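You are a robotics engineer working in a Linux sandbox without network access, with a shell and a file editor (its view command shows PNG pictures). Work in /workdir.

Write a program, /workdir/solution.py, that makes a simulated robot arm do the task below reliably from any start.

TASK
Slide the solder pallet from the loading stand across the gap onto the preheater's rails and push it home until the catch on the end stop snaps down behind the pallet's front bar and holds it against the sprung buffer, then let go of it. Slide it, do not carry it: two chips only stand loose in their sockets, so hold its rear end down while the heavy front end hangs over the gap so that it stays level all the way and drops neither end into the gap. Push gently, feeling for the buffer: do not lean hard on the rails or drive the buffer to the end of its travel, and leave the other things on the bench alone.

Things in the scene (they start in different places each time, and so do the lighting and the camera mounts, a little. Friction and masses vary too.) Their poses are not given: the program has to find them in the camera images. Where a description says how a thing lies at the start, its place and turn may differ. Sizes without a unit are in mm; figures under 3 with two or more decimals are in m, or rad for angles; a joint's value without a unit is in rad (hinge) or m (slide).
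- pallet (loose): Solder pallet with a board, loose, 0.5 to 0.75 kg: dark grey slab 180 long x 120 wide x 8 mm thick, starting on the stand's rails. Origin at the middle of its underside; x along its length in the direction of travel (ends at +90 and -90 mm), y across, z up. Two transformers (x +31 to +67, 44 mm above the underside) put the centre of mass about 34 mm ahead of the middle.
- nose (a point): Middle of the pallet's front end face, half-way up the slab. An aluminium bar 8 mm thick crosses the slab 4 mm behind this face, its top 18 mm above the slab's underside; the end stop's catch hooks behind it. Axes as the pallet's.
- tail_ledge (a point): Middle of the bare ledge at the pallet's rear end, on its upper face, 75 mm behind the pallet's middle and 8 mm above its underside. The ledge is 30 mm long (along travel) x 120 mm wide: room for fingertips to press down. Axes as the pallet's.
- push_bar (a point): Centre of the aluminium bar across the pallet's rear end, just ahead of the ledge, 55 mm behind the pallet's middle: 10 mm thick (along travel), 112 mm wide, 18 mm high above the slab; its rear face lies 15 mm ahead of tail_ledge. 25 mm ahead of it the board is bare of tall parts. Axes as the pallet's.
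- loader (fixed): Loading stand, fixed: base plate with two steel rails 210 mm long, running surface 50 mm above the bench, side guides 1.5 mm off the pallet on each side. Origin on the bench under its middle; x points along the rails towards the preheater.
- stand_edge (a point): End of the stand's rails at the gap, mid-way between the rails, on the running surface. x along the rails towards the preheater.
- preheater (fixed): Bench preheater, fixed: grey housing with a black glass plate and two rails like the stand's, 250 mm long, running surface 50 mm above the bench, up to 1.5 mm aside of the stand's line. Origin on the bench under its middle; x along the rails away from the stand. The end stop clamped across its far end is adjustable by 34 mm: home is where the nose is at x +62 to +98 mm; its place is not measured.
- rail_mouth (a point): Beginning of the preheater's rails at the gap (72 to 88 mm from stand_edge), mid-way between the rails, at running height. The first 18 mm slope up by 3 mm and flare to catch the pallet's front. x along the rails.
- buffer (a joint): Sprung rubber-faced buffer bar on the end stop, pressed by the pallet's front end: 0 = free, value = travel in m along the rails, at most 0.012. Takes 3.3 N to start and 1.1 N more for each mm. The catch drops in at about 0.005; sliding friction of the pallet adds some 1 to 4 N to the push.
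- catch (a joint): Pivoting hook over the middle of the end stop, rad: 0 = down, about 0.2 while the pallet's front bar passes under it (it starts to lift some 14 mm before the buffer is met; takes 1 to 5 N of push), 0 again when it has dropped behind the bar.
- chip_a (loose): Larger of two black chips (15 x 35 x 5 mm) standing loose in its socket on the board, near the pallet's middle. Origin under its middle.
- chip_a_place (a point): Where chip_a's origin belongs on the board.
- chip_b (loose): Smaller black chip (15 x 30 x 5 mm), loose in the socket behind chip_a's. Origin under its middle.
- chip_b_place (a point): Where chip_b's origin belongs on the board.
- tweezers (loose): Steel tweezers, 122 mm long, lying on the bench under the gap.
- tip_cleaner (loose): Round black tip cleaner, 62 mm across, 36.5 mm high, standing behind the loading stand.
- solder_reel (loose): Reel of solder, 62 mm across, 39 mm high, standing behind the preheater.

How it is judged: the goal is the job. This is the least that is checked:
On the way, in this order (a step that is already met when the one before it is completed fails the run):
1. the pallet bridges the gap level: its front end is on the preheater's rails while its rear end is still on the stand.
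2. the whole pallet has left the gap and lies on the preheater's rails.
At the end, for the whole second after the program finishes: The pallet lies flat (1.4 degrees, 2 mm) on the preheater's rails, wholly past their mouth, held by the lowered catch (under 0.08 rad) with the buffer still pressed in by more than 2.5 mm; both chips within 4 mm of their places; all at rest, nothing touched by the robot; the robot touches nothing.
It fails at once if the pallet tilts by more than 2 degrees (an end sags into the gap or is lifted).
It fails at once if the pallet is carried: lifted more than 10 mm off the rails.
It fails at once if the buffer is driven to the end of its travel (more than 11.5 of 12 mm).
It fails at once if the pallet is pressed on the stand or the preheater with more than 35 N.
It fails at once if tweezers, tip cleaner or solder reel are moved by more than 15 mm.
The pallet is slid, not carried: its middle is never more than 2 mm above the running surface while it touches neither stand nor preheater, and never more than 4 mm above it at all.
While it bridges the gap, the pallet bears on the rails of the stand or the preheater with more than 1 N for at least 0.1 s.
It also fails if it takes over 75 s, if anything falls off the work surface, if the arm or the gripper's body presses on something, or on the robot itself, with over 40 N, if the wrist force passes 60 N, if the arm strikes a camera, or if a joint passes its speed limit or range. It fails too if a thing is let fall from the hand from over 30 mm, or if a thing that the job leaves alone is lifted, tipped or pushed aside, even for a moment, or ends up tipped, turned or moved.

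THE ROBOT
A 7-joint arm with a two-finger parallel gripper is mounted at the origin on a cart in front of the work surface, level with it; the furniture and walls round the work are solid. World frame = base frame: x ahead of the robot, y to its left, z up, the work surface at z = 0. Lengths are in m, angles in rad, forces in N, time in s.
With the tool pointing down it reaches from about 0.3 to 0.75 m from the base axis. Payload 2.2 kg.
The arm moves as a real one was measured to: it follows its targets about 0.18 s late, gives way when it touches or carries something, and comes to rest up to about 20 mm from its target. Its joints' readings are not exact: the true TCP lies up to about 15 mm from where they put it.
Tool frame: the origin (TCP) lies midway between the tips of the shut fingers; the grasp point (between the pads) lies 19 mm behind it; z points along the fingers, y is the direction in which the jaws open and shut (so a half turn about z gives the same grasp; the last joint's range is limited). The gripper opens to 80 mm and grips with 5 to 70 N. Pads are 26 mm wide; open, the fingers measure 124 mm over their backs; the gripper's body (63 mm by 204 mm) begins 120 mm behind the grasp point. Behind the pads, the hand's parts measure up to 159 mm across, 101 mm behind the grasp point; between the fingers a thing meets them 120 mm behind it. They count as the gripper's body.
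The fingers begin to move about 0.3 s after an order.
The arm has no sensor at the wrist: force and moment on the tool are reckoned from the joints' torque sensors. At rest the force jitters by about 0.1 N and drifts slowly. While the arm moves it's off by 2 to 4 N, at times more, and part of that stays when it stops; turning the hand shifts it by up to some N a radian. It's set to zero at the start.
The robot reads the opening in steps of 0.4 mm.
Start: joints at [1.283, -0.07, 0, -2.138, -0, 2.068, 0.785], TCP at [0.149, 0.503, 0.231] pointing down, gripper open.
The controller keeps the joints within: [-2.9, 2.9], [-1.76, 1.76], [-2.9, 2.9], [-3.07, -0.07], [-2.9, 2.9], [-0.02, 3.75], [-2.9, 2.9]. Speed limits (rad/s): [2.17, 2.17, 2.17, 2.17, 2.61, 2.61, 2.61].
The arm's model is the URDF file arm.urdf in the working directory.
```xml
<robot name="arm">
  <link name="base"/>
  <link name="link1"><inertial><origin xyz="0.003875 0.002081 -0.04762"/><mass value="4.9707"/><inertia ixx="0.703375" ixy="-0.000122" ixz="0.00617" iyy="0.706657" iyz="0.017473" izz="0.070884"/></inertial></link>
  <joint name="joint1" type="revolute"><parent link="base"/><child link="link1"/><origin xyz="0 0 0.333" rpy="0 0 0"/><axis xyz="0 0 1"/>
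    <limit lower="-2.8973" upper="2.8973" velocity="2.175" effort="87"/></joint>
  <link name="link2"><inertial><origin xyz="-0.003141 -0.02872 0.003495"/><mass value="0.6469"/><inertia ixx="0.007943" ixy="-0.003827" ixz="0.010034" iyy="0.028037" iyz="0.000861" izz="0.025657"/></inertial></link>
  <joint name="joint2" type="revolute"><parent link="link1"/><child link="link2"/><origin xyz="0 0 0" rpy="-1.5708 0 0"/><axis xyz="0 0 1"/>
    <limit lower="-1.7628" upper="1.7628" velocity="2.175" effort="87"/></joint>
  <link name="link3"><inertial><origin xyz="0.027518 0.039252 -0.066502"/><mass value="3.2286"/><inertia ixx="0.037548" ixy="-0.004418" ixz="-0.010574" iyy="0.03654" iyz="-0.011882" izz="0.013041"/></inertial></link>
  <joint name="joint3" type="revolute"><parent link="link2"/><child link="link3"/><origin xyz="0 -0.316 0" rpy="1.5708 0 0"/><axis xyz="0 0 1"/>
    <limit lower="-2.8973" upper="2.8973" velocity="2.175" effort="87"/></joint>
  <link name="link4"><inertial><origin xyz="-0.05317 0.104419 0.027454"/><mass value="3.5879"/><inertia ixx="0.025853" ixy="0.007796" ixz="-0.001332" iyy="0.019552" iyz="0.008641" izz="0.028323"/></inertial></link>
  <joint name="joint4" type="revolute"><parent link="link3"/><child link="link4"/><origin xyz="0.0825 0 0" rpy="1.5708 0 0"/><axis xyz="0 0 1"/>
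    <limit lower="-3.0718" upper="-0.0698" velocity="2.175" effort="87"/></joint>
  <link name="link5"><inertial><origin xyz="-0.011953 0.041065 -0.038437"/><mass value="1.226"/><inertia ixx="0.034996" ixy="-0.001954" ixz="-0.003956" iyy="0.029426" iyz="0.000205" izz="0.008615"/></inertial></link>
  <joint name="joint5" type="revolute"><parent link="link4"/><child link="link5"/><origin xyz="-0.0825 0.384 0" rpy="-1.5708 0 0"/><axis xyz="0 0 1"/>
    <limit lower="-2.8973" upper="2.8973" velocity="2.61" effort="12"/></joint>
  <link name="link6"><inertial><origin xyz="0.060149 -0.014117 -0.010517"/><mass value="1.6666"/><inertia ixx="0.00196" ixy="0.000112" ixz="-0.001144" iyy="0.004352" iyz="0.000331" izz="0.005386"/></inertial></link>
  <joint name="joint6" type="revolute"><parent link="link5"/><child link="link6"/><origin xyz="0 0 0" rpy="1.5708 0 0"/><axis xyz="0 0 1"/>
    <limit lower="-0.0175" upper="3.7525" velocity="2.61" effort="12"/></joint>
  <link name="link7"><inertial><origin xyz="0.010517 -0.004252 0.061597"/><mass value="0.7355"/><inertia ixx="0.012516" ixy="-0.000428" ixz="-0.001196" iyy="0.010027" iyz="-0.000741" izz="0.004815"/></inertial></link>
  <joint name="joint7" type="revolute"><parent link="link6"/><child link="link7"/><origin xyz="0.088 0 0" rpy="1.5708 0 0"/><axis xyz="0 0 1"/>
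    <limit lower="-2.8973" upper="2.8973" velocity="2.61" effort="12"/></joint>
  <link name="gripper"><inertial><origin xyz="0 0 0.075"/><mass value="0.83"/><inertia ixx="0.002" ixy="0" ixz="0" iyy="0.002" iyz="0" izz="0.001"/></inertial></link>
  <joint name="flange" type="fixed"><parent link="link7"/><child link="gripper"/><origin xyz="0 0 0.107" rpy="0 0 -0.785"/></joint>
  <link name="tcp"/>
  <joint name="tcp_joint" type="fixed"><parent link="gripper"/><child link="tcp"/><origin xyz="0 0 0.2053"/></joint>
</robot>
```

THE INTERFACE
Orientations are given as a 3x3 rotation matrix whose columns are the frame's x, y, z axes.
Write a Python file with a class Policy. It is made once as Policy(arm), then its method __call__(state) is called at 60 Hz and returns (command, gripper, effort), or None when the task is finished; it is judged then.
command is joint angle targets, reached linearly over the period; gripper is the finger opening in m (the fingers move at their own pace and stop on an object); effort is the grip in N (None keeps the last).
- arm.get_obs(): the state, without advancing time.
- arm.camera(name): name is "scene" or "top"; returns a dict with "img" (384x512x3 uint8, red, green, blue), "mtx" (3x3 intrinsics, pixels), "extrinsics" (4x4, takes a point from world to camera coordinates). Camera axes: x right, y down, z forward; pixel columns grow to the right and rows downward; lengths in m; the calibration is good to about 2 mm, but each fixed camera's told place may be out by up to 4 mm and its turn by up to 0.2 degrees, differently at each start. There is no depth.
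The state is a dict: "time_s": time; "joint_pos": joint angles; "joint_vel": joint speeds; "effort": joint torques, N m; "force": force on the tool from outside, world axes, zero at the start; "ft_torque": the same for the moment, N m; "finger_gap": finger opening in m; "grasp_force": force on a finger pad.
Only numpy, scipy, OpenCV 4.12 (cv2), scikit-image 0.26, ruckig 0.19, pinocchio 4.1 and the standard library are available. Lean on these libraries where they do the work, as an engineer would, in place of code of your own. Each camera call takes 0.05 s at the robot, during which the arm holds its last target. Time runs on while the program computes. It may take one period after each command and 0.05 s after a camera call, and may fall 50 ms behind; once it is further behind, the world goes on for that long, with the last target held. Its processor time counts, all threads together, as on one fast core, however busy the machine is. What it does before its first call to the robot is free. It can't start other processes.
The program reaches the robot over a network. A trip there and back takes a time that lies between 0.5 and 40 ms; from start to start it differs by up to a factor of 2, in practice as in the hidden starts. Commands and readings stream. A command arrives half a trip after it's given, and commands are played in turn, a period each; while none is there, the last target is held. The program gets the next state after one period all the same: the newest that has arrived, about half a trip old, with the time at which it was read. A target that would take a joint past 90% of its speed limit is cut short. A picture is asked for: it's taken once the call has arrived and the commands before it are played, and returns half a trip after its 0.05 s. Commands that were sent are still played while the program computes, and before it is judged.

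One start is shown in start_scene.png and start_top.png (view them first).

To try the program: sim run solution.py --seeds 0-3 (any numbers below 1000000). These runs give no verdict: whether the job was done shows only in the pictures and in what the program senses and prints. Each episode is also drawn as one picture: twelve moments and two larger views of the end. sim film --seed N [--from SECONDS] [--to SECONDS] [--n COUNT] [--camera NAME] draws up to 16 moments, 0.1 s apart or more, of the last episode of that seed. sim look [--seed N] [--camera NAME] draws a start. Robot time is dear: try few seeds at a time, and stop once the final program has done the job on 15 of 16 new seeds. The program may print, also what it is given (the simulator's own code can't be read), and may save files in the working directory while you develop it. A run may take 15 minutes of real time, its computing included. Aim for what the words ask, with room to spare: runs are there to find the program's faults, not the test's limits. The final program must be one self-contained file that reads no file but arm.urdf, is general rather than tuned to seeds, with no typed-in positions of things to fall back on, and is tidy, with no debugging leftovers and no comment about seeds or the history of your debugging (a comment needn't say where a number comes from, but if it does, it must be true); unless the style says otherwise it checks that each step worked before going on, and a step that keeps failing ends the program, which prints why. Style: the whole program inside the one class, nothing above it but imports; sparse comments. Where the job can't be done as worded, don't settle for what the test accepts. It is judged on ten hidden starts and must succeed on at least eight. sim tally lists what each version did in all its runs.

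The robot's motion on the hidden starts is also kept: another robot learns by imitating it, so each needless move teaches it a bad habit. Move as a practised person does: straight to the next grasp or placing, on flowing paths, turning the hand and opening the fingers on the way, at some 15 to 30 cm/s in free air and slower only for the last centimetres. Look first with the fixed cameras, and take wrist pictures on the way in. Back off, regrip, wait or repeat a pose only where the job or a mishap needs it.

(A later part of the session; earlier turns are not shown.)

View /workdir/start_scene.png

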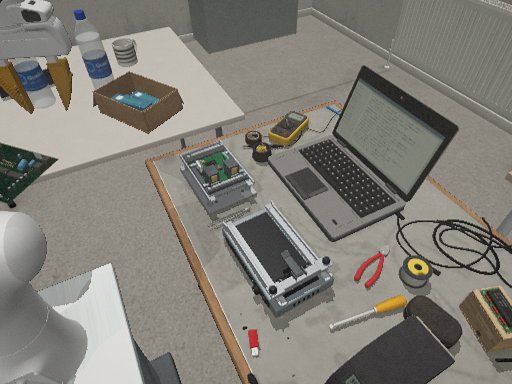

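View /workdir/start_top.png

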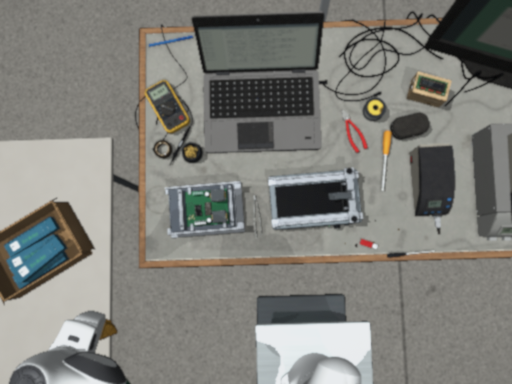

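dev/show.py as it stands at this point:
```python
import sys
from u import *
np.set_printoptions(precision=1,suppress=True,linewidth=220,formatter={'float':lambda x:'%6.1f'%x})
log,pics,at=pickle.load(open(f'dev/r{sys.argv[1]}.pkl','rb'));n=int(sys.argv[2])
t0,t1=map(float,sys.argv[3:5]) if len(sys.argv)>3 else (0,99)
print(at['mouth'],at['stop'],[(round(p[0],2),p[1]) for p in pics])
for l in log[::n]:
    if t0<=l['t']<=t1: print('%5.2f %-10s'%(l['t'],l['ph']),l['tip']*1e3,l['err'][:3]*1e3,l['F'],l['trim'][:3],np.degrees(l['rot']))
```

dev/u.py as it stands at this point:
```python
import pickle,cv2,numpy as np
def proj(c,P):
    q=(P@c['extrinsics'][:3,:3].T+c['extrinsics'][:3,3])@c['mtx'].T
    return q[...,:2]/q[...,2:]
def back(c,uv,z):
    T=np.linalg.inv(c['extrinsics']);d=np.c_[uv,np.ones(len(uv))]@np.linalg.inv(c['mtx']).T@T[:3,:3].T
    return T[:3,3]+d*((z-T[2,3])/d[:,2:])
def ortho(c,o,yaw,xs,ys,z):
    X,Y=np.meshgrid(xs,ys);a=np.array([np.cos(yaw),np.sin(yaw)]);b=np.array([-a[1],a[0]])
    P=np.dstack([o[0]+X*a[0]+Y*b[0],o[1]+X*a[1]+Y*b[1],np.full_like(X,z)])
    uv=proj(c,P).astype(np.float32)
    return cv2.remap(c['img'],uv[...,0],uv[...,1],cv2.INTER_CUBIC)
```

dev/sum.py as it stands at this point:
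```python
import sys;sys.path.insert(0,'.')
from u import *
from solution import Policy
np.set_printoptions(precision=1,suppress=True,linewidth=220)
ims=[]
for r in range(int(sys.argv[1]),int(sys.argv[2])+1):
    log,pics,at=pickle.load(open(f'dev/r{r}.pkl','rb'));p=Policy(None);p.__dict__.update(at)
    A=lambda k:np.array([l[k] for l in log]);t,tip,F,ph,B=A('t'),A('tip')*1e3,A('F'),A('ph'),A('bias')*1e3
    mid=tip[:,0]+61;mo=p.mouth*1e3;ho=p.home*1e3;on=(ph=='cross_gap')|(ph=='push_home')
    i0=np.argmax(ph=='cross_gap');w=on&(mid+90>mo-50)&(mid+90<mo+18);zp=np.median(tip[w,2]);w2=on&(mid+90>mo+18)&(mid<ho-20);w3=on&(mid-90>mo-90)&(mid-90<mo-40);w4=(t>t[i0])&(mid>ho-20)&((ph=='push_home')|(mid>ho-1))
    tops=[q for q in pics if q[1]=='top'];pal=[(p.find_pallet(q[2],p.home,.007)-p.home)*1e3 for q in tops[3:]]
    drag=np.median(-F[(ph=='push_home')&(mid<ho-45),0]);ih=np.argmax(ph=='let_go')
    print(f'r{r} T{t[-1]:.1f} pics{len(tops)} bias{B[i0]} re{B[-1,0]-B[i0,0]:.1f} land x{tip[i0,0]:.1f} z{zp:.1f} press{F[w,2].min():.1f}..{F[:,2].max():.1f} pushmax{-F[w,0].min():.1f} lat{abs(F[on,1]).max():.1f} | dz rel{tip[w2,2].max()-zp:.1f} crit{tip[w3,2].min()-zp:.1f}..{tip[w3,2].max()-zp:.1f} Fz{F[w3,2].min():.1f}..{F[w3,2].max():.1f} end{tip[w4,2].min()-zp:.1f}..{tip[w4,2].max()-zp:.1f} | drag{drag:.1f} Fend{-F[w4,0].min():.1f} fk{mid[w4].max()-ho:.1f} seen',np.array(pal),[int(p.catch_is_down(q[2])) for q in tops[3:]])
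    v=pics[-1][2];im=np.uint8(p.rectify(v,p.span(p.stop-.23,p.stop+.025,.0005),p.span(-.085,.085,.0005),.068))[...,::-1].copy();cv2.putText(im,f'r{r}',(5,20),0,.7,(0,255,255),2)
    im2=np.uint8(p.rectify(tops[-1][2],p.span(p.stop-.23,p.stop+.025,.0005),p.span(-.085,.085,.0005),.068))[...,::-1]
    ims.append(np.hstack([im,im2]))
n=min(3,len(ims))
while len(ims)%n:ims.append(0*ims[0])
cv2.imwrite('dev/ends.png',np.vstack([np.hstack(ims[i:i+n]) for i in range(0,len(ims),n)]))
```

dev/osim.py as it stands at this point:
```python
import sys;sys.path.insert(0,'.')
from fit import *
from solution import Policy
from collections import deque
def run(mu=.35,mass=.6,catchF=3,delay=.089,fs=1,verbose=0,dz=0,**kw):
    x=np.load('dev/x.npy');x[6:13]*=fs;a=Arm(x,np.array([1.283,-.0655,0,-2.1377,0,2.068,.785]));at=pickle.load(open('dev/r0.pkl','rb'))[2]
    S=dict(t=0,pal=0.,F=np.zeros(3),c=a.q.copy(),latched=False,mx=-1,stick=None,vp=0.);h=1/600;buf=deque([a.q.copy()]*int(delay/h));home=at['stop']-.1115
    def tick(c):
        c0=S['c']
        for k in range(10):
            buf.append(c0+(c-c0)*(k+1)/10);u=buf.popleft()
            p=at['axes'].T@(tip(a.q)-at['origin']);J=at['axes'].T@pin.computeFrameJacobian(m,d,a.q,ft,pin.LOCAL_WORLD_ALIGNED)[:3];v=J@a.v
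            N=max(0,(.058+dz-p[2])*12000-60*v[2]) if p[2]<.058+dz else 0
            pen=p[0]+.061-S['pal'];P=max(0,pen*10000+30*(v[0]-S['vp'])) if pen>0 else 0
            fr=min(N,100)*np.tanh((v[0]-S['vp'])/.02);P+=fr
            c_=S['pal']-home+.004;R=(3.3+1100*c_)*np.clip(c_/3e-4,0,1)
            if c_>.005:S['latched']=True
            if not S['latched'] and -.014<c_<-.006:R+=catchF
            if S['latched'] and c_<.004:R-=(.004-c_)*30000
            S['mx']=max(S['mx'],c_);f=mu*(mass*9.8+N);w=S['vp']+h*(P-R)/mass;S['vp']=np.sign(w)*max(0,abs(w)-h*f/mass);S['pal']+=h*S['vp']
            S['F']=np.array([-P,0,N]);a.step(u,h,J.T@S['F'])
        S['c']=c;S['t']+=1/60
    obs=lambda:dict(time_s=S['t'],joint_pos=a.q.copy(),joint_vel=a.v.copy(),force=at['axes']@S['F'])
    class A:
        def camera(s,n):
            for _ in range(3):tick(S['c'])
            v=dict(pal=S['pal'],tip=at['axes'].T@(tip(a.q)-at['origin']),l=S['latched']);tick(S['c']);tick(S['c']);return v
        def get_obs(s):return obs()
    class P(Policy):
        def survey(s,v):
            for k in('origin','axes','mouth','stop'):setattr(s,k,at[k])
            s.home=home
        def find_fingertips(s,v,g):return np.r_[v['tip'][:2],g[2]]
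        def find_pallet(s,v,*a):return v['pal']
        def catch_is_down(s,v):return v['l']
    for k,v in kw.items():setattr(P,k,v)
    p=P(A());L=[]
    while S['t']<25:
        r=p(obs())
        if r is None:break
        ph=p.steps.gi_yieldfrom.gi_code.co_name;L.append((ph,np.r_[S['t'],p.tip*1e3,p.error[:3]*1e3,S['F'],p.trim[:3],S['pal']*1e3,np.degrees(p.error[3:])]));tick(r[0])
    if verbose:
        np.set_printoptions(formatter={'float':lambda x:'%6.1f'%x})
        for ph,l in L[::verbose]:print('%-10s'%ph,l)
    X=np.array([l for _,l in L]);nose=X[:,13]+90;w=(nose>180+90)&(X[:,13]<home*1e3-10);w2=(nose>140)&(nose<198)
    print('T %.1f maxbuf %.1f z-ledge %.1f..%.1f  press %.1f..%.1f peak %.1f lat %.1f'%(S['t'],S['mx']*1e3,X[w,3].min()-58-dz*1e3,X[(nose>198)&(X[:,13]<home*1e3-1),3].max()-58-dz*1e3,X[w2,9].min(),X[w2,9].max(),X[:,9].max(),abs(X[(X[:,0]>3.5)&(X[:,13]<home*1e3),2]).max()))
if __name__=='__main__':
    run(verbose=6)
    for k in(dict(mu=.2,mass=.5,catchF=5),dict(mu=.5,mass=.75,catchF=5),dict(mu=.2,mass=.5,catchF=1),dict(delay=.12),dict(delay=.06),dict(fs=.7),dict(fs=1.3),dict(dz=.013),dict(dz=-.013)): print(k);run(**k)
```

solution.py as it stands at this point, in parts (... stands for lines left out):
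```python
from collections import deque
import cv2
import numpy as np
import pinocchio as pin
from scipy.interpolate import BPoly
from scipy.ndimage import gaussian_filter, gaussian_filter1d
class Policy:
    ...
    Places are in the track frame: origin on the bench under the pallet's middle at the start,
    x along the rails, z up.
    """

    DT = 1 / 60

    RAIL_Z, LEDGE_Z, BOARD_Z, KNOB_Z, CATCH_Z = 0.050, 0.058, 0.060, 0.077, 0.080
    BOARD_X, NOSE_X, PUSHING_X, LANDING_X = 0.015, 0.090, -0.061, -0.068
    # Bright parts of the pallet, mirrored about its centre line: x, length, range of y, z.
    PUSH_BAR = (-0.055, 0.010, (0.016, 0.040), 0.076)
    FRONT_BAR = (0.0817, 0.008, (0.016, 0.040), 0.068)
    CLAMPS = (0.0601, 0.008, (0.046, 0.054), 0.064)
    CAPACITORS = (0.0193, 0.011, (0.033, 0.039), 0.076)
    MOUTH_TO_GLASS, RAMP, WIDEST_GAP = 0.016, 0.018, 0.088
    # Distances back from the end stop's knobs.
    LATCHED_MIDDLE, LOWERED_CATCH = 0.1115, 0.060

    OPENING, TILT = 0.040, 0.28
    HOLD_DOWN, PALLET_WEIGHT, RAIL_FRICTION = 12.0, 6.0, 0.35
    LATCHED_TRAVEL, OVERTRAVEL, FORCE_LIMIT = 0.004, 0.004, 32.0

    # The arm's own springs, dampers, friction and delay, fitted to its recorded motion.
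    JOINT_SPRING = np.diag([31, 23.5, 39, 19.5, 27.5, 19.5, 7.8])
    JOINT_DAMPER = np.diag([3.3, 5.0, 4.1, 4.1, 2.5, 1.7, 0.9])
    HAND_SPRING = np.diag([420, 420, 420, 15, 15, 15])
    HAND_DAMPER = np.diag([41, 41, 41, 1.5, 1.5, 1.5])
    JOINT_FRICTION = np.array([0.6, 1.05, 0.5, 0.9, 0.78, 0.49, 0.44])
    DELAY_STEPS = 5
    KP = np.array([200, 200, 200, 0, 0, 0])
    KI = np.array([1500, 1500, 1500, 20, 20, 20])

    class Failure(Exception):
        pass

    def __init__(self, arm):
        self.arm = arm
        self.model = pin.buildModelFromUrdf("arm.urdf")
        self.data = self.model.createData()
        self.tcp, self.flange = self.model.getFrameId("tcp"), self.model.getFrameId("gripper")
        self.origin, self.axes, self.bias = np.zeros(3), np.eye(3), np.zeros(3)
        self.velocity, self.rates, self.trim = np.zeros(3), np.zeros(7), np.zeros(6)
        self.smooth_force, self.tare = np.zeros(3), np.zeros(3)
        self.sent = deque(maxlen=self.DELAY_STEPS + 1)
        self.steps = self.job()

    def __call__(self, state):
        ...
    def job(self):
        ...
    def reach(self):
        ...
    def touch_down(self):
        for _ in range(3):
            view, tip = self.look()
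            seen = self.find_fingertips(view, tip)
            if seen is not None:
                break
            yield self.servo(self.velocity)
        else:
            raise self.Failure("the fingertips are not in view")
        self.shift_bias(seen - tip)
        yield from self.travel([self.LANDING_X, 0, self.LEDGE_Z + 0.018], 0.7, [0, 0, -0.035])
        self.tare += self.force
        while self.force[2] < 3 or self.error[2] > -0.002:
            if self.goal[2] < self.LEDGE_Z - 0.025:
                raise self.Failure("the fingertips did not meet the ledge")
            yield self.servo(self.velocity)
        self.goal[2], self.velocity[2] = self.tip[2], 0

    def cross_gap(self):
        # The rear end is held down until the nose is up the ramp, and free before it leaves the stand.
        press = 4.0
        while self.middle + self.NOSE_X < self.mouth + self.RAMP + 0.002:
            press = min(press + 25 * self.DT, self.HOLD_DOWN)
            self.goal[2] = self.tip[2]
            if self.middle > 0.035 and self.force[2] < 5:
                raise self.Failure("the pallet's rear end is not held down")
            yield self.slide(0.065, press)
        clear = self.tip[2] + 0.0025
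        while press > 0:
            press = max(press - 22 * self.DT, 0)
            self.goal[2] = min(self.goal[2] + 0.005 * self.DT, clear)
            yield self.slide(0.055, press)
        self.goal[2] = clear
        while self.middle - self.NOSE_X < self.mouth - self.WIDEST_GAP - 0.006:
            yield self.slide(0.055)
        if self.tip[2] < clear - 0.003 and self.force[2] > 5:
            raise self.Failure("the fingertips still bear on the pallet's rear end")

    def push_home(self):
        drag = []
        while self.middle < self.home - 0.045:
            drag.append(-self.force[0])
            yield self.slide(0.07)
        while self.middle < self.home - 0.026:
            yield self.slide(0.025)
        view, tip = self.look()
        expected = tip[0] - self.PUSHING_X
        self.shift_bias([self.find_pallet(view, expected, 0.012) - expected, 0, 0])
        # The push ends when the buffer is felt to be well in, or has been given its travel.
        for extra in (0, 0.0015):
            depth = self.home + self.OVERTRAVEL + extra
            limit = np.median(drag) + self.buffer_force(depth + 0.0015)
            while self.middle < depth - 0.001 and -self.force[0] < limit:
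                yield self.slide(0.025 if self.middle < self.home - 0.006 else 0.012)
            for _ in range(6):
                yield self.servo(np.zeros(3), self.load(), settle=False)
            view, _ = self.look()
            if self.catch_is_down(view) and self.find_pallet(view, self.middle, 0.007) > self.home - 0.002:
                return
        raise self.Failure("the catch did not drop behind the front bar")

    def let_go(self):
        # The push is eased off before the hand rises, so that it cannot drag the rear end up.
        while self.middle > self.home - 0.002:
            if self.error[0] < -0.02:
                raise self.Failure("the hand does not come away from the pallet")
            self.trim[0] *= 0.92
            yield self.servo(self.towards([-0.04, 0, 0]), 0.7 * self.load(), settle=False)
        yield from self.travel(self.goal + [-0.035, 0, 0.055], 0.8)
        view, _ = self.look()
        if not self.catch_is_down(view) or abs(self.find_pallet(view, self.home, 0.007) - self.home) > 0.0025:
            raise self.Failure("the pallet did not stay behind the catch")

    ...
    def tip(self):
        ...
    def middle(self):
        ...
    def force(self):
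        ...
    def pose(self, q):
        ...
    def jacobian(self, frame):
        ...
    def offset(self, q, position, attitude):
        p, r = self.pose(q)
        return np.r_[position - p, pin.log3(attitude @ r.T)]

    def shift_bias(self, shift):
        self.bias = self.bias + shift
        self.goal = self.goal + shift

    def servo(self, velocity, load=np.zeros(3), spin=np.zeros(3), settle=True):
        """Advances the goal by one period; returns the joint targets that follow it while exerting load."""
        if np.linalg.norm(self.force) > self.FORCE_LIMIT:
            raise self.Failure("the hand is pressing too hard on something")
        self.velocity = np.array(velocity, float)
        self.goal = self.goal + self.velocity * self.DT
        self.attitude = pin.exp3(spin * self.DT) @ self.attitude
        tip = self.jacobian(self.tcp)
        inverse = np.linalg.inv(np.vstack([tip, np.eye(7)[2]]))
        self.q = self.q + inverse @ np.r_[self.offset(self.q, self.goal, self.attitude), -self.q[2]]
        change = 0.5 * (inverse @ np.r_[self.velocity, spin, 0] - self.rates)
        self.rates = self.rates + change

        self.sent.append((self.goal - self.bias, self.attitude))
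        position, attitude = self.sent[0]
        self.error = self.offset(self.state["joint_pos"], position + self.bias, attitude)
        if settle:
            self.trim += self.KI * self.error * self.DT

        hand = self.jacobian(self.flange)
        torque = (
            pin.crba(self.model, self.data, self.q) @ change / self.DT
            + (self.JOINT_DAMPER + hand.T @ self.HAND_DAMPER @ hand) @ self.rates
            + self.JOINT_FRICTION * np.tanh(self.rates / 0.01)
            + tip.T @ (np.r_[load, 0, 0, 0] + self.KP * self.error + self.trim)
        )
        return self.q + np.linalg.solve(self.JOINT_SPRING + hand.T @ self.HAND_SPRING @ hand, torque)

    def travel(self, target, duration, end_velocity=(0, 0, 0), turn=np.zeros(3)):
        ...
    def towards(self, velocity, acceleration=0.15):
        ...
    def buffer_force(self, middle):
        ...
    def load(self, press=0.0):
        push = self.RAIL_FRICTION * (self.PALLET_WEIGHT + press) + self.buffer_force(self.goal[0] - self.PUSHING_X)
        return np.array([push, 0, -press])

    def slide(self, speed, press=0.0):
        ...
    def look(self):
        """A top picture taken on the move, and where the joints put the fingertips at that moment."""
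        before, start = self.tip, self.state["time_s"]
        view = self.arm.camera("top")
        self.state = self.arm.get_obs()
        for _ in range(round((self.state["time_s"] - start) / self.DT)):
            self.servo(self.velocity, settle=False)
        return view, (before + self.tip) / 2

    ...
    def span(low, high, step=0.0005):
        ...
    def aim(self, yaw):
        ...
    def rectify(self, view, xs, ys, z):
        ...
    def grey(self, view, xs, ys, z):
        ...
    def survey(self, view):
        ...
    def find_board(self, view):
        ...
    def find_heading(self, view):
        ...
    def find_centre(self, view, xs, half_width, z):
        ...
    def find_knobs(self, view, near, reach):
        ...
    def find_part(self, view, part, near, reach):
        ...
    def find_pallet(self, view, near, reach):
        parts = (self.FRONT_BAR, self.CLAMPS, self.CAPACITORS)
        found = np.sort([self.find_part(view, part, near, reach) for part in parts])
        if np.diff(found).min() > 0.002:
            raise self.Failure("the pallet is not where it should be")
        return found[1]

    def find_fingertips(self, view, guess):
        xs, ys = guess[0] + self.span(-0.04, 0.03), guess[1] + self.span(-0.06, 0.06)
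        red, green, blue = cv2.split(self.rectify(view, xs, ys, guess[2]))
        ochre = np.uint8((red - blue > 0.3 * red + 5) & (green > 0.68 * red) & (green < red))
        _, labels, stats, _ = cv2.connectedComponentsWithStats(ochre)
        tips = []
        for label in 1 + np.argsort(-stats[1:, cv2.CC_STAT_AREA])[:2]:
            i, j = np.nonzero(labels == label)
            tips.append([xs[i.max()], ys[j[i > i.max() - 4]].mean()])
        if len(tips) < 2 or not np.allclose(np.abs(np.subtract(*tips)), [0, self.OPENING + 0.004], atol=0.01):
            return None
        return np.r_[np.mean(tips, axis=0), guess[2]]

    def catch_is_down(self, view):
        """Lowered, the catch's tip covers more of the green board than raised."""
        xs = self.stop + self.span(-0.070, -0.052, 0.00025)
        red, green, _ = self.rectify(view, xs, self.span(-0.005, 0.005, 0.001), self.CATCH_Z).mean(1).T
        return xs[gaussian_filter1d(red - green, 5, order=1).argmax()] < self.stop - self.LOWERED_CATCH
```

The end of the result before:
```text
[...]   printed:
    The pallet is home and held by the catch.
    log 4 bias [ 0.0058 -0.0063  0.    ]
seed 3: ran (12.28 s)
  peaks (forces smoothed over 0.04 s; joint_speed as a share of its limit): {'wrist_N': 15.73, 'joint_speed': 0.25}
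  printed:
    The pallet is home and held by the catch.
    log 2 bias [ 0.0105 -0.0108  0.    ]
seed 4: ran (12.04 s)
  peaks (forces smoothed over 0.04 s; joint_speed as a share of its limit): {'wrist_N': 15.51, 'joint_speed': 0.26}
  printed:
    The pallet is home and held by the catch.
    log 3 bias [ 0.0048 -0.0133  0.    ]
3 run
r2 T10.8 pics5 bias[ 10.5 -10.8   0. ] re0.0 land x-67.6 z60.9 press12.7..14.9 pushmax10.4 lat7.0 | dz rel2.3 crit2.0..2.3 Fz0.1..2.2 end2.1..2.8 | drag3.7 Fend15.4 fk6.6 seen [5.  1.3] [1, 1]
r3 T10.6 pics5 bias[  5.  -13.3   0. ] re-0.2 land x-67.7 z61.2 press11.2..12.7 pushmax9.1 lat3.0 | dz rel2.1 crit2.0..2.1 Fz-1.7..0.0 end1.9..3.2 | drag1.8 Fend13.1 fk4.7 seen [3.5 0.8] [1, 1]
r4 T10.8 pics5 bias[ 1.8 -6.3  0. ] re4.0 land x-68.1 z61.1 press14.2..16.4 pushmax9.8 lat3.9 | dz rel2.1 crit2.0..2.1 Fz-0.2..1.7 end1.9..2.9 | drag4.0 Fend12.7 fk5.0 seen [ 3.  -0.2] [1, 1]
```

```bash
cd /workdir; python dev/show.py 2 9 3.2 10.2; cat > dev/fv.py <<'E'
import sys;sys.path.insert(0,'.')
from u import *
from solution import Policy
rows=[]
for r in range(int(sys.argv[1]),int(sys.argv[2])+1):
    log,pics,at=pickle.load(open(f'dev/r{r}.pkl','rb'));p=Policy(None);p.__dict__.update(at);col=[]
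    for k in(1,2):
        t,n,v,tip,b=pics[k];xs=tip[0]+p.span(-.05,.04,.0003);ys=p.span(-.08,.08,.0003)
        im=np.uint8(p.rectify(v,xs,ys,tip[2]))[...,::-1].copy();s=p.find_fingertips(v,tip)
        cv2.line(im,(len(ys)//2,0),(len(ys)//2,400),(0,0,255))
        if s is not None: cv2.circle(im,(int((s[1]+.08)/.0003),int((s[0]-xs[0])/.0003)),4,(0,255,255))
        col.append(im)
    rows.append(np.hstack(col))
cv2.imwrite('dev/a.png',np.vstack(rows))
E
python dev/fv.py 1 4
```

View /workdir/dev/a.png

```text
0.17600000000000005 0.41050000000000003 [(0.0, 'top'), (2.33, 'top'), (8.38, 'top'), (9.56, 'top'), (10.82, 'top'), (10.9, 'scene')]
 3.29 touch_down [ -68.5    1.4   72.3] [   0.5   -1.4   -0.3] [   0.5   -0.2    0.5] [   1.1    0.1    2.6] [  -0.1   -0.1    0.1]
 3.44 touch_down [ -67.8    0.2   67.3] [  -0.2   -0.2   -0.7] [   0.7   -1.0    0.4] [   1.1   -0.1    2.5] [  -0.2   -0.2    0.0]
 3.59 touch_down [ -67.7    0.0   62.3] [  -0.4    0.0   -0.9] [   0.6   -1.4    4.1] [   1.0   -0.0    2.4] [  -0.1   -0.2    0.0]
 3.74 cross_gap  [ -67.6    0.2   62.3] [  -0.3   -0.1   -0.0] [   0.4   -3.1    6.7] [   0.9   -0.1    1.8] [  -0.1   -0.2   -0.1]
 3.89 cross_gap  [ -66.2   -0.2   61.8] [   0.9    0.2    0.3] [  -4.9   -2.4    8.3] [   0.9   -0.0    1.9] [  -0.0   -0.1   -0.1]
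 4.04 cross_gap  [ -64.3   -0.1   61.1] [   5.0    0.2    0.3] [  -8.3   -2.0   11.5] [   1.6    0.0    1.9] [   0.2    0.2   -0.1]
 4.19 cross_gap  [ -55.5    0.7   61.0] [   5.3   -0.7   -0.0] [  -9.3   -1.9   13.6] [   2.9   -0.0    2.0] [   0.3    0.2   -0.0]
 4.34 cross_gap  [ -40.8    0.7   61.1] [   0.4   -0.6   -0.1] [  -9.0   -2.4   13.7] [   3.5   -0.2    2.0] [   0.1   -0.3   -0.1]
 4.49 cross_gap  [ -28.9    0.5   61.1] [  -1.8   -0.5   -0.0] [  -8.2   -3.1   14.7] [   3.2   -0.3    2.0] [  -0.0   -0.4   -0.1]
 4.64 cross_gap  [ -20.9    0.4   61.0] [   0.0   -0.3    0.0] [  -8.8   -2.7   14.8] [   3.0   -0.4    2.0] [   0.0   -0.2   -0.1]
 4.79 cross_gap  [ -12.7    0.3   61.0] [   1.5   -0.2    0.0] [  -9.6   -2.8   14.4] [   3.2   -0.5    2.0] [   0.1   -0.1   -0.0]
 4.94 cross_gap  [  -2.1    0.1   60.9] [   0.7   -0.1    0.0] [ -10.0   -2.7   14.5] [   3.5   -0.5    2.0] [   0.1   -0.2   -0.0]
 5.09 cross_gap  [   8.8   -0.0   60.9] [  -0.5    0.0    0.0] [  -9.4   -1.6   13.6] [   3.5   -0.5    2.0] [  -0.0   -0.3   -0.0]
 5.24 cross_gap  [  18.4   -0.1   60.9] [  -0.3    0.2    0.0] [ -10.0   -1.1   12.9] [   3.4   -0.5    2.0] [  -0.0   -0.2   -0.0]
 5.39 cross_gap  [  27.3   -0.2   60.9] [   0.5    0.3    0.0] [ -10.1   -1.2   13.0] [   3.4   -0.4    2.0] [  -0.0   -0.2   -0.0]
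 5.54 cross_gap  [  36.8   -0.3   60.8] [   0.7    0.4    0.0] [  -9.8   -0.6   13.1] [   3.6   -0.3    2.0] [  -0.0   -0.2   -0.0]
 5.69 cross_gap  [  46.9   -0.4   60.8] [   0.5    0.5   -0.0] [  -9.7   -0.2   13.4] [   3.7   -0.2    2.0] [  -0.0   -0.2   -0.0]
 5.84 cross_gap  [  56.7   -0.5   61.0] [  -0.4    0.6    0.4] [  -9.0    0.2   13.4] [   3.7   -0.1    2.0] [  -0.1   -0.2   -0.0]
 5.99 cross_gap  [  65.6   -0.5   61.4] [  -1.0    0.6    0.7] [  -7.7   -0.3    9.1] [   3.6    0.0    2.2] [  -0.1   -0.3   -0.0]
 6.14 cross_gap  [  74.9   -0.2   62.3] [  -2.1    0.3    0.5] [  -6.9   -0.5    6.0] [   3.3    0.1    2.3] [  -0.1   -0.4    0.0]
 6.29 cross_gap  [  82.9   -0.2   62.7] [  -1.8    0.2    0.6] [  -5.4   -0.6    3.7] [   2.8    0.2    2.5] [  -0.1   -0.4    0.1]
 6.44 cross_gap  [  90.4   -0.2   63.0] [  -1.1    0.3    0.3] [  -4.7   -0.6    1.9] [   2.5    0.2    2.5] [  -0.1   -0.3    0.1]
 6.59 cross_gap  [  97.9   -0.3   63.0] [  -0.3    0.3    0.3] [  -5.2   -1.1    2.9] [   2.3    0.3    2.6] [  -0.1   -0.2    0.1]
 6.74 cross_gap  [ 105.7   -0.4   63.0] [   0.2    0.4    0.4] [  -5.4   -1.4    3.2] [   2.3    0.4    2.7] [  -0.1   -0.2    0.1]
 6.89 push_home  [ 114.0   -0.4   63.0] [   0.0    0.4    0.3] [  -5.1   -2.3    2.2] [   2.4    0.5    2.8] [  -0.1   -0.2    0.1]
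 7.04 push_home  [ 123.0   -0.4   63.0] [   0.7    0.5    0.4] [  -4.5   -3.0    2.1] [   2.4    0.6    2.9] [  -0.1   -0.2    0.0]
 7.19 push_home  [ 133.9   -0.3   63.0] [   0.3    0.4    0.3] [  -3.4   -2.2    1.4] [   2.5    0.7    2.9] [  -0.1   -0.2    0.1]
 7.34 push_home  [ 145.5    0.8   63.1] [  -0.8   -0.8    0.2] [  -3.2   -2.1    0.9] [   2.5    0.6    3.0] [   0.0   -0.2   -0.0]
 7.49 push_home  [ 155.4    0.3   63.2] [  -0.2   -0.2    0.2] [  -3.3   -2.7    0.3] [   2.3    0.5    3.0] [  -0.0   -0.1   -0.1]
 7.64 push_home  [ 165.1   -0.2   63.1] [   0.6    0.2    0.2] [  -3.2   -2.0    0.5] [   2.4    0.5    3.1] [  -0.0   -0.1   -0.1]
 7.79 push_home  [ 175.7   -0.6   63.1] [   0.5    0.6    0.2] [  -4.0   -2.1    0.6] [   2.5    0.6    3.1] [  -0.1   -0.1   -0.1]
 7.94 push_home  [ 186.7   -0.9   63.1] [  -0.0    0.9    0.2] [  -3.9   -2.1    0.7] [   2.6    0.7    3.1] [  -0.1   -0.2   -0.1]
 8.09 push_home  [ 197.2   -1.1   63.1] [   0.1    1.2    0.2] [  -4.1   -2.8    1.0] [   2.6    1.0    3.2] [  -0.2   -0.2   -0.1]
 8.24 push_home  [ 206.6   -1.2   63.2] [  -0.4    1.3    0.2] [  -3.4   -3.3    0.1] [   2.5    1.3    3.2] [  -0.2   -0.1   -0.0]
 8.47 push_home  [ 214.3   -1.0   63.2] [  -0.4    1.1    0.1] [  -3.4   -3.6    0.3] [   2.4    1.5    3.3] [  -0.1   -0.1    0.0]
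 8.62 push_home  [ 215.6   -1.0   63.2] [   2.1    1.0    0.2] [  -4.5   -4.0    0.0] [   2.6    1.8    3.3] [  -0.1   -0.0    0.1]
 8.78 push_home  [ 219.6   -1.0   63.2] [   1.8    1.1    0.1] [  -5.4   -4.4    0.1] [   3.1    2.0    3.3] [  -0.1   -0.0    0.0]
 8.93 push_home  [ 221.8   -1.1   63.2] [   3.3    1.1    0.2] [  -8.0   -5.3    0.4] [   3.6    2.2    3.4] [  -0.1    0.1    0.1]
 9.07 push_home  [ 223.7   -1.1   63.2] [   5.2    1.1    0.2] [  -9.2   -5.2    0.3] [   4.7    2.5    3.4] [  -0.0    0.2    0.1]
 9.22 push_home  [ 227.4   -1.1   63.2] [   5.3    1.2    0.2] [ -10.6   -6.1    0.7] [   5.8    2.8    3.5] [  -0.1    0.2    0.1]
 9.38 push_home  [ 236.2   -1.1   63.2] [   0.2    1.1    0.2] [ -10.0   -6.8    0.2] [   6.6    3.0    3.5] [  -0.1   -0.2    0.1]
 9.53 push_home  [ 244.3   -1.4   63.2] [  -5.4    1.4    0.2] [ -14.5   -6.4    0.4] [   6.4    3.2    3.5] [  -0.3   -0.5    0.1]
 9.76 let_go     [ 244.3   -1.4   63.2] [  -5.7    1.4    0.2] [ -14.6   -6.4    1.0] [   3.3    3.2    3.5] [  -0.3   -0.5    0.1]
 9.91 let_go     [ 240.1   -1.2   63.3] [  -4.4    1.3   -0.0] [  -8.5   -5.4   -0.4] [   1.6    3.2    3.5] [  -0.2   -0.4    0.2]
10.06 let_go     [ 234.1    4.3   65.8] [  -4.3   -4.2   -2.5] [  -1.7   -1.8    1.0] [   0.6    2.9    3.3] [   0.4   -0.2    0.2]
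```

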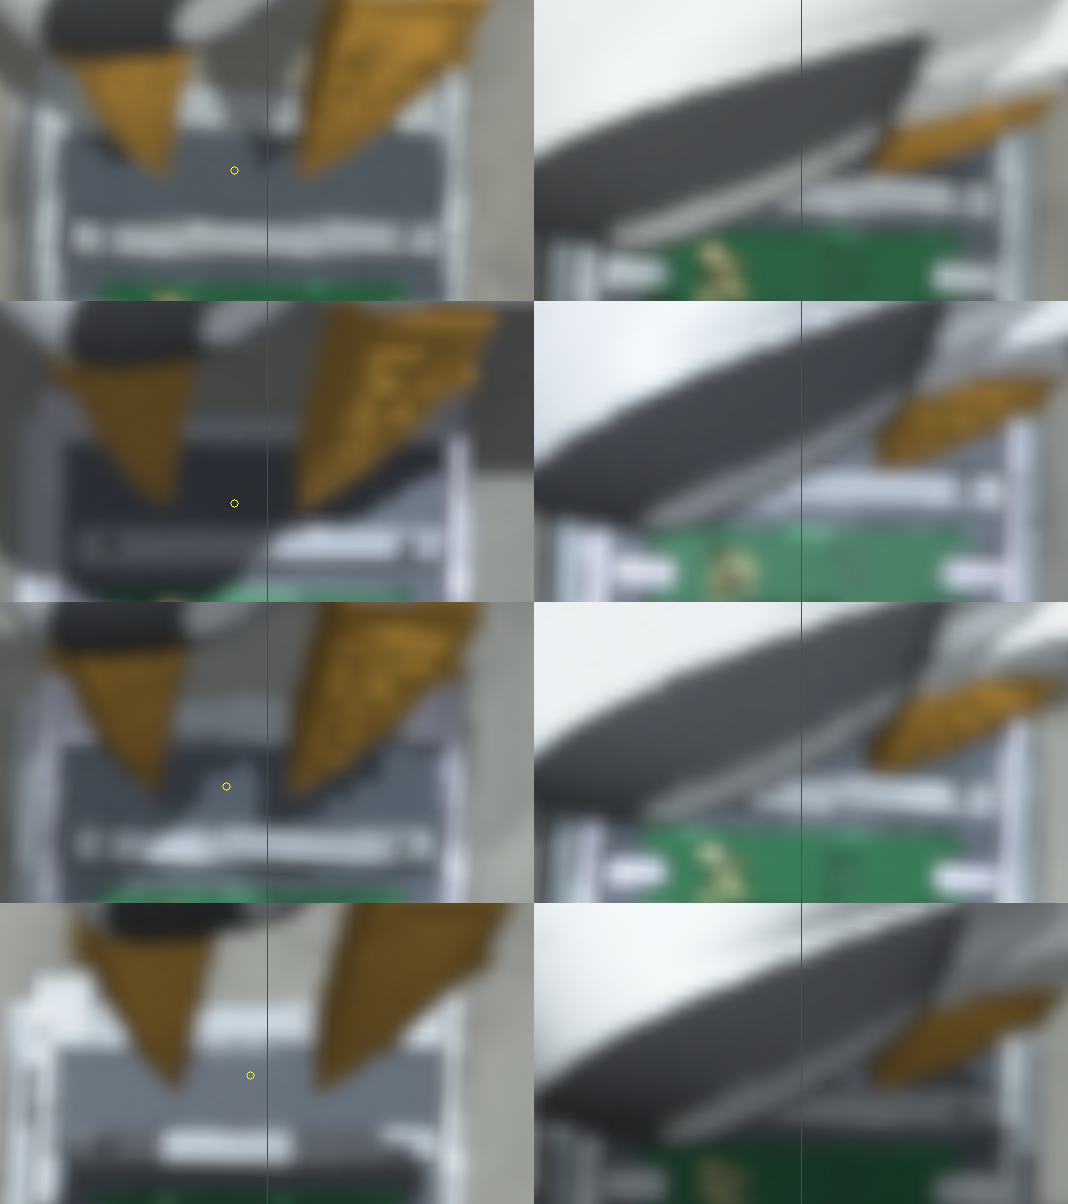

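```bash
cd /workdir; python - <<'E'
s=open('solution.py').read()
def rep(a,b):
    global s
    assert s.count(a)==1,(a,s.count(a));s=s.replace(a,b)
a=s.index('    def find_fingertips');b=s.index('    def catch_is_down')
s=s[:a]+'''    def find_fingertips(self, view, guess):
        """Midway between the leading points of the two ochre fingers, or None."""
        xs, ys = guess[0] + self.span(-0.035, 0.027), guess[1] + self.span(-0.055, 0.055)
        red, green, blue = cv2.split(self.rectify(view, xs, ys, guess[2]))
        ochre = np.uint8((red - blue > 0.3 * red + 5) & (green < red))
        ochre = cv2.morphologyEx(ochre, cv2.MORPH_OPEN, np.ones((3, 3)))
        if not ochre.any():
            return None
        ochre[xs < xs[ochre.any(1)].max() - 0.012] = 0
        # The thin tips blur into what lies behind them, so a fainter tint counts next to the fingers.
        ochre = cv2.dilate(ochre, np.ones((15, 5))) & (red - blue > 0.15 * np.median((red - blue)[ochre > 0]))
        _, labels, stats, _ = cv2.connectedComponentsWithStats(ochre)
        tips = []
        for label in 1 + np.argsort(-stats[1:, cv2.CC_STAT_AREA])[:2]:
            i, j = np.nonzero(labels == label)
            tips.append([xs[i.max()], ys[j[i > i.max() - 4]].mean()])
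        if len(tips) < 2 or not np.allclose(np.abs(np.subtract(*tips)), [0, self.OPENING + 0.004], atol=0.01):
            return None
        return np.r_[np.mean(tips, axis=0), guess[2]]

'''+s[b:]
rep("0.015, 0.090, -0.061, -0.068","0.015, 0.090, -0.060, -0.068")
rep("0.1115, 0.060","0.111, 0.060")
rep("12.0, 6.0, 0.35","12.0, 6.0, 0.4")
rep('''        yield from self.travel([self.LANDING_X, 0, self.LEDGE_Z + 0.018], 0.7, [0, 0, -0.035])
        self.tare += self.force
''','''        self.tare += self.force
        yield from self.travel([self.LANDING_X, 0, self.LEDGE_Z + 0.018], 0.7, [0, 0, -0.035])
''')
rep('''        self.goal[2], self.velocity[2] = self.tip[2], 0
''','''        if self.tip[2] > self.LEDGE_Z + 0.018:
            raise self.Failure("the fingertips came down on something above the ledge")
        self.goal[2], self.velocity[2] = self.tip[2], 0
        # From here on the side guides steer the pallet, and the hand yields to them.
        self.integral_gain[1] = 0
''')
rep("    KI = np.array([1500, 1500, 1500, 20, 20, 20])\n","    KI = np.array([1500, 1500, 1500, 20, 20, 20])\n")
rep("        self.sent = deque","        self.integral_gain = self.KI.copy()\n        self.sent = deque")
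rep("self.trim += self.KI *","self.trim += self.integral_gain *")
rep("clear = self.tip[2] + 0.0025","clear = self.tip[2] + 0.003")
rep("self.tip[2] < clear - 0.003 and self.force[2] > 5","self.tip[2] < clear - 0.002 and self.force[2] > 5")
rep('''        # The push ends when''','''        self.integral_gain[0] = 0
        # The push ends when''')
rep('''        push = self.RAIL_FRICTION * (self.PALLET_WEIGHT + press) + self.buffer_force(self.goal[0] - self.PUSHING_X)
        return np.array([push, 0, -press])
''','''        """The force the fingertips are expected to exert at the present goal."""
        middle = self.goal[0] - self.PUSHING_X
        friction = self.RAIL_FRICTION * (self.PALLET_WEIGHT + press)
        catch = np.interp(middle - self.home, [-0.019, -0.014, -0.009, -0.005], [0, 3.5, 3.5, 0])
        return np.array([friction + catch + self.buffer_force(middle), 0, -press])
''')
rep('''            self.trim[0] *= 0.92
            yield self.servo(self.towards([-0.04, 0, 0]), 0.7 * self.load(), settle=False)
''','''            yield self.servo(self.towards([-0.04, 0, 0]), 0.5 * self.load())
        self.integral_gain = self.KI.copy()
''')
rep("self.servo(np.zeros(3), self.load(), settle=False)","self.servo(np.zeros(3), self.load())")
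rep('''        if settle:
            self.trim''','''        self.trim''')
rep(", settle=True):","):")
rep("self.servo(self.velocity, settle=False)","self.servo(self.velocity)")
open('solution.py','w').write(s)
s=open('dev/osim.py').read()
s=s.replace("if not S['latched'] and -.014<c_<-.006:R+=catchF","if not S['latched']:R+=catchF*np.interp(c_,[-.0145,-.011,-.006,-.002,.005],[0,.7,1,.15,.15])").replace("p[0]+.061","p[0]+.060").replace(".1115",".111").replace("dict(mu=.5,mass=.75,catchF=5)","dict(mu=.5,mass=.75,catchF=7)")
s=s.replace("    print('T %.1f","    V=np.diff(X[:,13])*60;print('vmax end %.0f'%V[(X[1:,13]>home*1e3-8)].max(),end=' ')\n    print('T %.1f")
open('dev/osim.py','w').write(s)
E
sed -i 's/tip\[:,0\]+61/tip[:,0]+60/' dev/sum.py
OMP_NUM_THREADS=1 python dev/osim.py | sed -n '84,200p' | grep -v "is home"; cat > dev/t3.py <<'E'
import sys;sys.path.insert(0,'.')
from u import *
from solution import Policy
for r in range(1,5):
    log,pics,at=pickle.load(open(f'dev/r{r}.pkl','rb'));p=Policy(None);p.__dict__.update(at)
    t,n,v,tip,b=pics[1];print((p.find_fingertips(v,tip)-tip)*1e3,at['bias']*1e3)
E
python dev/t3.py
```

```text
push_home  [   8.4  201.6    1.3   59.7   -0.5   -1.3    0.2   -2.0    0.0    0.0    1.2    0.1    3.5  261.5    0.0    0.1    0.0]
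push_home  [   8.5  207.4    1.4   59.7   -1.1   -1.4    0.1   -1.9    0.0    0.0    1.0    0.1    3.6  267.2    0.0    0.1    0.0]
push_home  [   8.6  211.1    1.4   59.8   -1.3   -1.4    0.1   -1.9    0.0    0.0    0.8    0.1    3.6  271.0   -0.0    0.1    0.0]
push_home  [   8.8  214.2    1.6   59.8    0.5   -1.6    0.1   -2.0    0.0    0.0    0.6    0.1    3.6  273.9   -0.0   -0.0    0.0]
push_home  [   8.9  215.5    1.6   59.7    1.6   -1.6    0.1   -2.1    0.0    0.0    0.6    0.1    3.6  275.3   -0.1   -0.1   -0.0]
push_home  [   9.0  218.3    1.5   59.7    1.3   -1.5    0.2   -2.2    0.0    0.0    0.6    0.1    3.7  278.1   -0.0   -0.0   -0.0]
push_home  [   9.1  222.2    1.3   59.7   -0.1   -1.3    0.2   -3.8    0.0    0.0    0.6    0.1    3.7  281.8    0.0    0.1    0.0]
push_home  [   9.2  225.7    1.4   59.7   -1.1   -1.4    0.1   -4.6    0.0    0.0    0.6    0.1    3.7  285.2    0.1    0.1    0.1]
push_home  [   9.3  228.5    1.4   59.8   -1.3   -1.4    0.1   -4.7    0.0    0.0    0.6    0.1    3.7  287.9    0.1    0.1    0.1]
push_home  [   9.4  231.6    1.3   59.9   -1.9   -1.3   -0.0   -2.7    0.0    0.0    0.6    0.1    3.7  291.2    0.1    0.2    0.0]
push_home  [   9.5  234.0    1.9   59.8   -2.0   -1.9    0.1   -4.1    0.0    0.0    0.6    0.1    3.7  293.6   -0.0    0.1    0.0]
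push_home  [   9.6  233.8    2.4   59.8   -0.4   -2.4    0.0   -1.7    0.0    0.0    0.6    0.1    3.7  293.5   -0.2   -0.0   -0.1]
push_home  [   9.7  234.1    2.2   59.7    0.5   -2.2    0.1   -4.8    0.0    0.0    0.6    0.1    3.8  293.5   -0.1   -0.0   -0.1]
push_home  [   9.8  234.8    2.1   59.6    1.0   -2.1    0.3   -6.8    0.0    0.0    0.6    0.1    3.8  294.0   -0.1    0.0   -0.0]
push_home  [   9.9  236.8    1.8   59.3    0.1   -1.8    0.6   -8.6    0.0    0.0    0.6    0.1    3.9  295.9   -0.0    0.0    0.1]
push_home  [  10.0  238.5    1.9   59.2   -0.4   -1.9    0.7  -10.3    0.0    0.0    0.6    0.1    4.0  297.4    0.0    0.0    0.1]
push_home  [  10.1  239.4    2.1   59.4   -0.1   -2.1    0.5  -11.3    0.0    0.0    0.6    0.1    4.0  298.2    0.0    0.0    0.1]
push_home  [  10.2  240.7    2.0   59.5   -0.1   -2.0    0.4  -12.1    0.0    0.0    0.6    0.1    4.1  299.4    0.1    0.0    0.1]
let_go     [  10.3  242.2    2.0   59.6   -1.0   -2.0    0.3  -13.4    0.0    0.0    0.6    0.1    4.2  300.8    0.1    0.0    0.2]
let_go     [  10.4  241.8    2.1   59.6   -0.9   -2.1    0.3   -9.4    0.0    0.0    0.6    0.1    4.2  300.8    0.1    0.0    0.1]
let_go     [  10.5  238.7    2.1   59.9    0.5   -2.1   -0.1   -6.5    0.0    0.0    0.6    0.1    4.3  298.0    0.0   -0.0   -0.1]
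let_go     [  10.6  237.5    0.9   60.3   -1.3   -0.9   -0.5   -3.1    0.0    0.0    0.6    0.1    4.2  297.1    0.2    0.2   -0.1]
let_go     [  10.7  236.9    0.5   60.7   -4.7   -0.5   -0.8   -0.0    0.0    0.0    0.6    0.1    4.1  297.1    0.3    0.3    0.1]
let_go     [  10.8  233.0    1.5   61.0   -4.9   -1.5   -1.1   -0.0    0.0    0.0    0.2    0.0    4.0  297.1    0.1    0.2    0.0]
let_go     [  10.9  227.7    1.9   61.0   -3.6   -1.9   -0.8   -0.0    0.0    0.0   -0.4   -0.3    3.8  297.1   -0.0    0.1    0.0]
let_go     [  11.0  218.6    2.0   62.1    0.6   -2.0    1.3   -0.0    0.0    0.0   -0.6   -0.6    3.9  297.1   -0.1   -0.3   -0.0]
let_go     [  11.1  209.8    1.3   67.8    3.4   -1.3    3.6   -0.0    0.0    0.0   -0.2   -0.8    4.3  297.1   -0.1   -0.4   -0.2]
let_go     [  11.2  203.3    0.3   79.2    3.2   -0.3    3.9   -0.0    0.0    0.0    0.3   -0.9    4.9  297.1   -0.0   -0.3   -0.2]
let_go     [  11.3  198.6    0.1   94.0    1.7   -0.1    1.8   -0.0    0.0    0.0    0.6   -0.9    5.3  297.1    0.0   -0.1   -0.1]
let_go     [  11.4  194.9    0.5  108.2    0.5   -0.5   -1.7   -0.0    0.0    0.0    0.8   -1.0    5.3  297.1   -0.0    0.0   -0.1]
let_go     [  11.5  192.3    0.7  117.5    0.3   -0.7   -4.6   -0.0    0.0    0.0    0.8   -1.1    4.7  297.1   -0.1   -0.0   -0.0]
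vmax end 43 T 11.7 maxbuf 7.6 z-ledge 1.5..1.9  press 12.7..13.6 peak 13.6 lat 2.4
{'mu': 0.2, 'mass': 0.5, 'catchF': 5}
vmax end 118 T 11.2 maxbuf 9.0 z-ledge 1.6..1.8  press 12.7..13.6 peak 13.6 lat 3.0
{'mu': 0.5, 'mass': 0.75, 'catchF': 7}
vmax end 134 T 11.3 maxbuf 10.4 z-ledge 1.5..1.8  press 12.9..13.9 peak 13.9 lat 3.3
{'mu': 0.2, 'mass': 0.5, 'catchF': 1}
vmax end 52 T 11.8 maxbuf 7.4 z-ledge 1.6..1.9  press 12.7..13.6 peak 13.6 lat 2.4
{'delay': 0.12}
vmax end 48 T 11.7 maxbuf 7.3 z-ledge 1.5..1.9  press 13.3..14.2 peak 14.2 lat 3.4
{'delay': 0.06}
vmax end 32 T 11.6 maxbuf 7.1 z-ledge 1.5..2.2  press 12.2..13.0 peak 13.1 lat 1.7
{'fs': 0.7}
vmax end 43 T 11.6 maxbuf 7.4 z-ledge 1.5..3.0  press 12.0..12.5 peak 12.6 lat 1.7
{'fs': 1.3}
vmax end 42 T 11.7 maxbuf 7.5 z-ledge 1.1..1.8  press 13.5..14.6 peak 14.6 lat 4.5
{'dz': 0.013}
vmax end 42 T 11.3 maxbuf 7.4 z-ledge 1.5..2.0  press 12.5..13.4 peak 13.4 lat 2.3
{'dz': -0.013}
vmax end 43 T 12.1 maxbuf 7.6 z-ledge 1.5..1.9  press 12.6..13.4 peak 13.5 lat 2.4
[  3.75      -11.9673913   0.       ] [  1.25       -11.70626577   0.        ]
[ 12.5        -11.11109996   0.        ] [ 10.5        -10.84670543   0.        ]
[  7.5        -13.52037037   0.        ] [  4.75       -13.34659091   0.        ]
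[ 4.75       -6.55604575  0.        ] [ 5.75       -6.33413462  0.        ]
```

```bash
cd /workdir; python - <<'E'
s=open('solution.py').read()
def rep(a,b):
    global s
    assert s.count(a)==1,(a,s.count(a));s=s.replace(a,b)
rep('''        """The force the fingertips are expected to exert at the present goal."""
        middle = self.goal[0] - self.PUSHING_X
''','''        """The force the fingertips are expected to exert."""
        ahead = self.goal[0] - self.PUSHING_X
''')
rep("np.interp(middle - self.home,","np.interp(ahead - self.home,")
rep("self.buffer_force(middle), 0","self.buffer_force(min(ahead, self.middle + 0.001)), 0")
rep("yield self.slide(0.025 if self.middle < self.home - 0.006 else 0.012)","yield self.slide(0.022 if self.goal[0] - self.PUSHING_X < self.home - 0.006 else 0.014)")
rep("yield self.slide(0.025)","yield self.slide(0.022)")
rep("0.015, 0.090, -0.060, -0.068","0.015, 0.090, -0.059, -0.067")
open('solution.py','w').write(s)
E
sed -i 's/tip\[:,0\]+60/tip[:,0]+59/' dev/sum.py; sed -i 's/p\[0\]+.060/p[0]+.059/' dev/osim.py
OMP_NUM_THREADS=1 python dev/osim.py | sed -n '86,200p' | grep -v "is home"| grep -v let_go
```

```text
push_home  [   8.6  212.1    1.4   59.8   -1.3   -1.4    0.1   -1.9    0.0    0.0    0.8    0.1    3.6  271.0   -0.0    0.1    0.0]
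push_home  [   8.8  214.9    1.6   59.8    0.3   -1.6    0.1   -2.0    0.0    0.0    0.6    0.1    3.6  273.6   -0.0   -0.0   -0.0]
push_home  [   8.9  215.9    1.6   59.7    1.5   -1.6    0.2   -2.1    0.0    0.0    0.6    0.1    3.6  274.6   -0.1   -0.1   -0.0]
push_home  [   9.0  218.3    1.4   59.6    1.4   -1.4    0.2   -2.1    0.0    0.0    0.6    0.1    3.7  277.0   -0.0   -0.1    0.0]
push_home  [   9.1  221.5    1.3   59.6    0.3   -1.3    0.2   -2.9    0.0    0.0    0.6    0.1    3.7  280.2    0.0    0.0    0.0]
push_home  [   9.2  224.6    1.4   59.7   -0.6   -1.4    0.2   -4.3    0.0    0.0    0.6    0.1    3.7  283.1    0.1    0.0    0.1]
push_home  [   9.3  227.4    1.4   59.8   -1.1   -1.4    0.1   -4.7    0.0    0.0    0.6    0.1    3.8  285.8    0.1    0.1    0.1]
push_home  [   9.4  229.5    1.5   59.8   -1.0   -1.5    0.0   -4.7    0.0    0.0    0.6    0.1    3.8  287.9    0.1    0.0    0.1]
push_home  [   9.5  232.1    1.3   59.9   -1.5   -1.3   -0.0   -3.0    0.0    0.0    0.6    0.1    3.8  290.7    0.1    0.1    0.1]
push_home  [   9.6  235.1    1.4   59.8   -2.3   -1.4    0.1   -5.4    0.0    0.0    0.6    0.1    3.8  293.5    0.1    0.2    0.1]
push_home  [   9.7  234.8    2.3   59.8   -0.5   -2.3    0.1   -1.7    0.0    0.0    0.6    0.1    3.8  293.5   -0.1   -0.0   -0.0]
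push_home  [   9.8  235.0    2.2   59.8    0.6   -2.2    0.1   -4.6    0.0    0.0    0.6    0.1    3.8  293.5   -0.1   -0.0   -0.0]
push_home  [   9.9  235.9    2.0   59.6    1.1   -2.0    0.3   -6.8    0.0    0.0    0.6    0.1    3.8  294.1   -0.1    0.0   -0.0]
push_home  [  10.0  237.6    1.8   59.4    0.8   -1.8    0.4   -8.5    0.0    0.0    0.6    0.1    3.9  295.7    0.0    0.0    0.0]
push_home  [  10.1  239.3    1.8   59.5    0.5   -1.8    0.4  -10.1    0.0    0.0    0.6    0.1    3.9  297.2    0.0    0.0    0.1]
push_home  [  10.2  241.0    1.8   59.6    0.3   -1.8    0.3  -11.3    0.0    0.0    0.6    0.1    4.0  298.8    0.1    0.0    0.1]
push_home  [  10.3  242.9    1.7   59.7   -0.5   -1.7    0.2  -13.3    0.0    0.0    0.6    0.1    4.0  300.5    0.1    0.0    0.1]
vmax end 39 T 11.7 maxbuf 7.8 z-ledge 1.5..1.9  press 12.7..13.6 peak 13.6 lat 2.3
{'mu': 0.2, 'mass': 0.5, 'catchF': 5}
vmax end 61 T 12.0 maxbuf 9.4 z-ledge 1.6..1.8  press 12.7..13.6 peak 13.6 lat 3.0
{'mu': 0.5, 'mass': 0.75, 'catchF': 7}
vmax end 81 T 12.2 maxbuf 11.0 z-ledge 1.4..1.8  press 12.9..13.9 peak 13.9 lat 3.3
{'mu': 0.2, 'mass': 0.5, 'catchF': 1}
vmax end 43 T 11.7 maxbuf 7.5 z-ledge 1.6..2.0  press 12.7..13.6 peak 13.6 lat 2.3
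{'delay': 0.12}
vmax end 55 T 11.7 maxbuf 8.2 z-ledge 1.5..1.8  press 13.3..14.2 peak 14.2 lat 3.4
{'delay': 0.06}
vmax end 26 T 11.7 maxbuf 7.5 z-ledge 1.5..2.2  press 12.2..13.0 peak 13.1 lat 1.6
{'fs': 0.7}
vmax end 39 T 11.7 maxbuf 7.8 z-ledge 1.5..2.9  press 12.0..12.5 peak 12.5 lat 1.7
{'fs': 1.3}
vmax end 38 T 11.7 maxbuf 7.7 z-ledge 1.1..1.8  press 13.5..14.6 peak 14.6 lat 4.4
{'dz': 0.013}
vmax end 38 T 11.3 maxbuf 7.8 z-ledge 1.5..2.0  press 12.5..13.4 peak 13.4 lat 2.2
{'dz': -0.013}
vmax end 40 T 12.1 maxbuf 7.8 z-ledge 1.5..1.9  press 12.6..13.4 peak 13.5 lat 2.3
```

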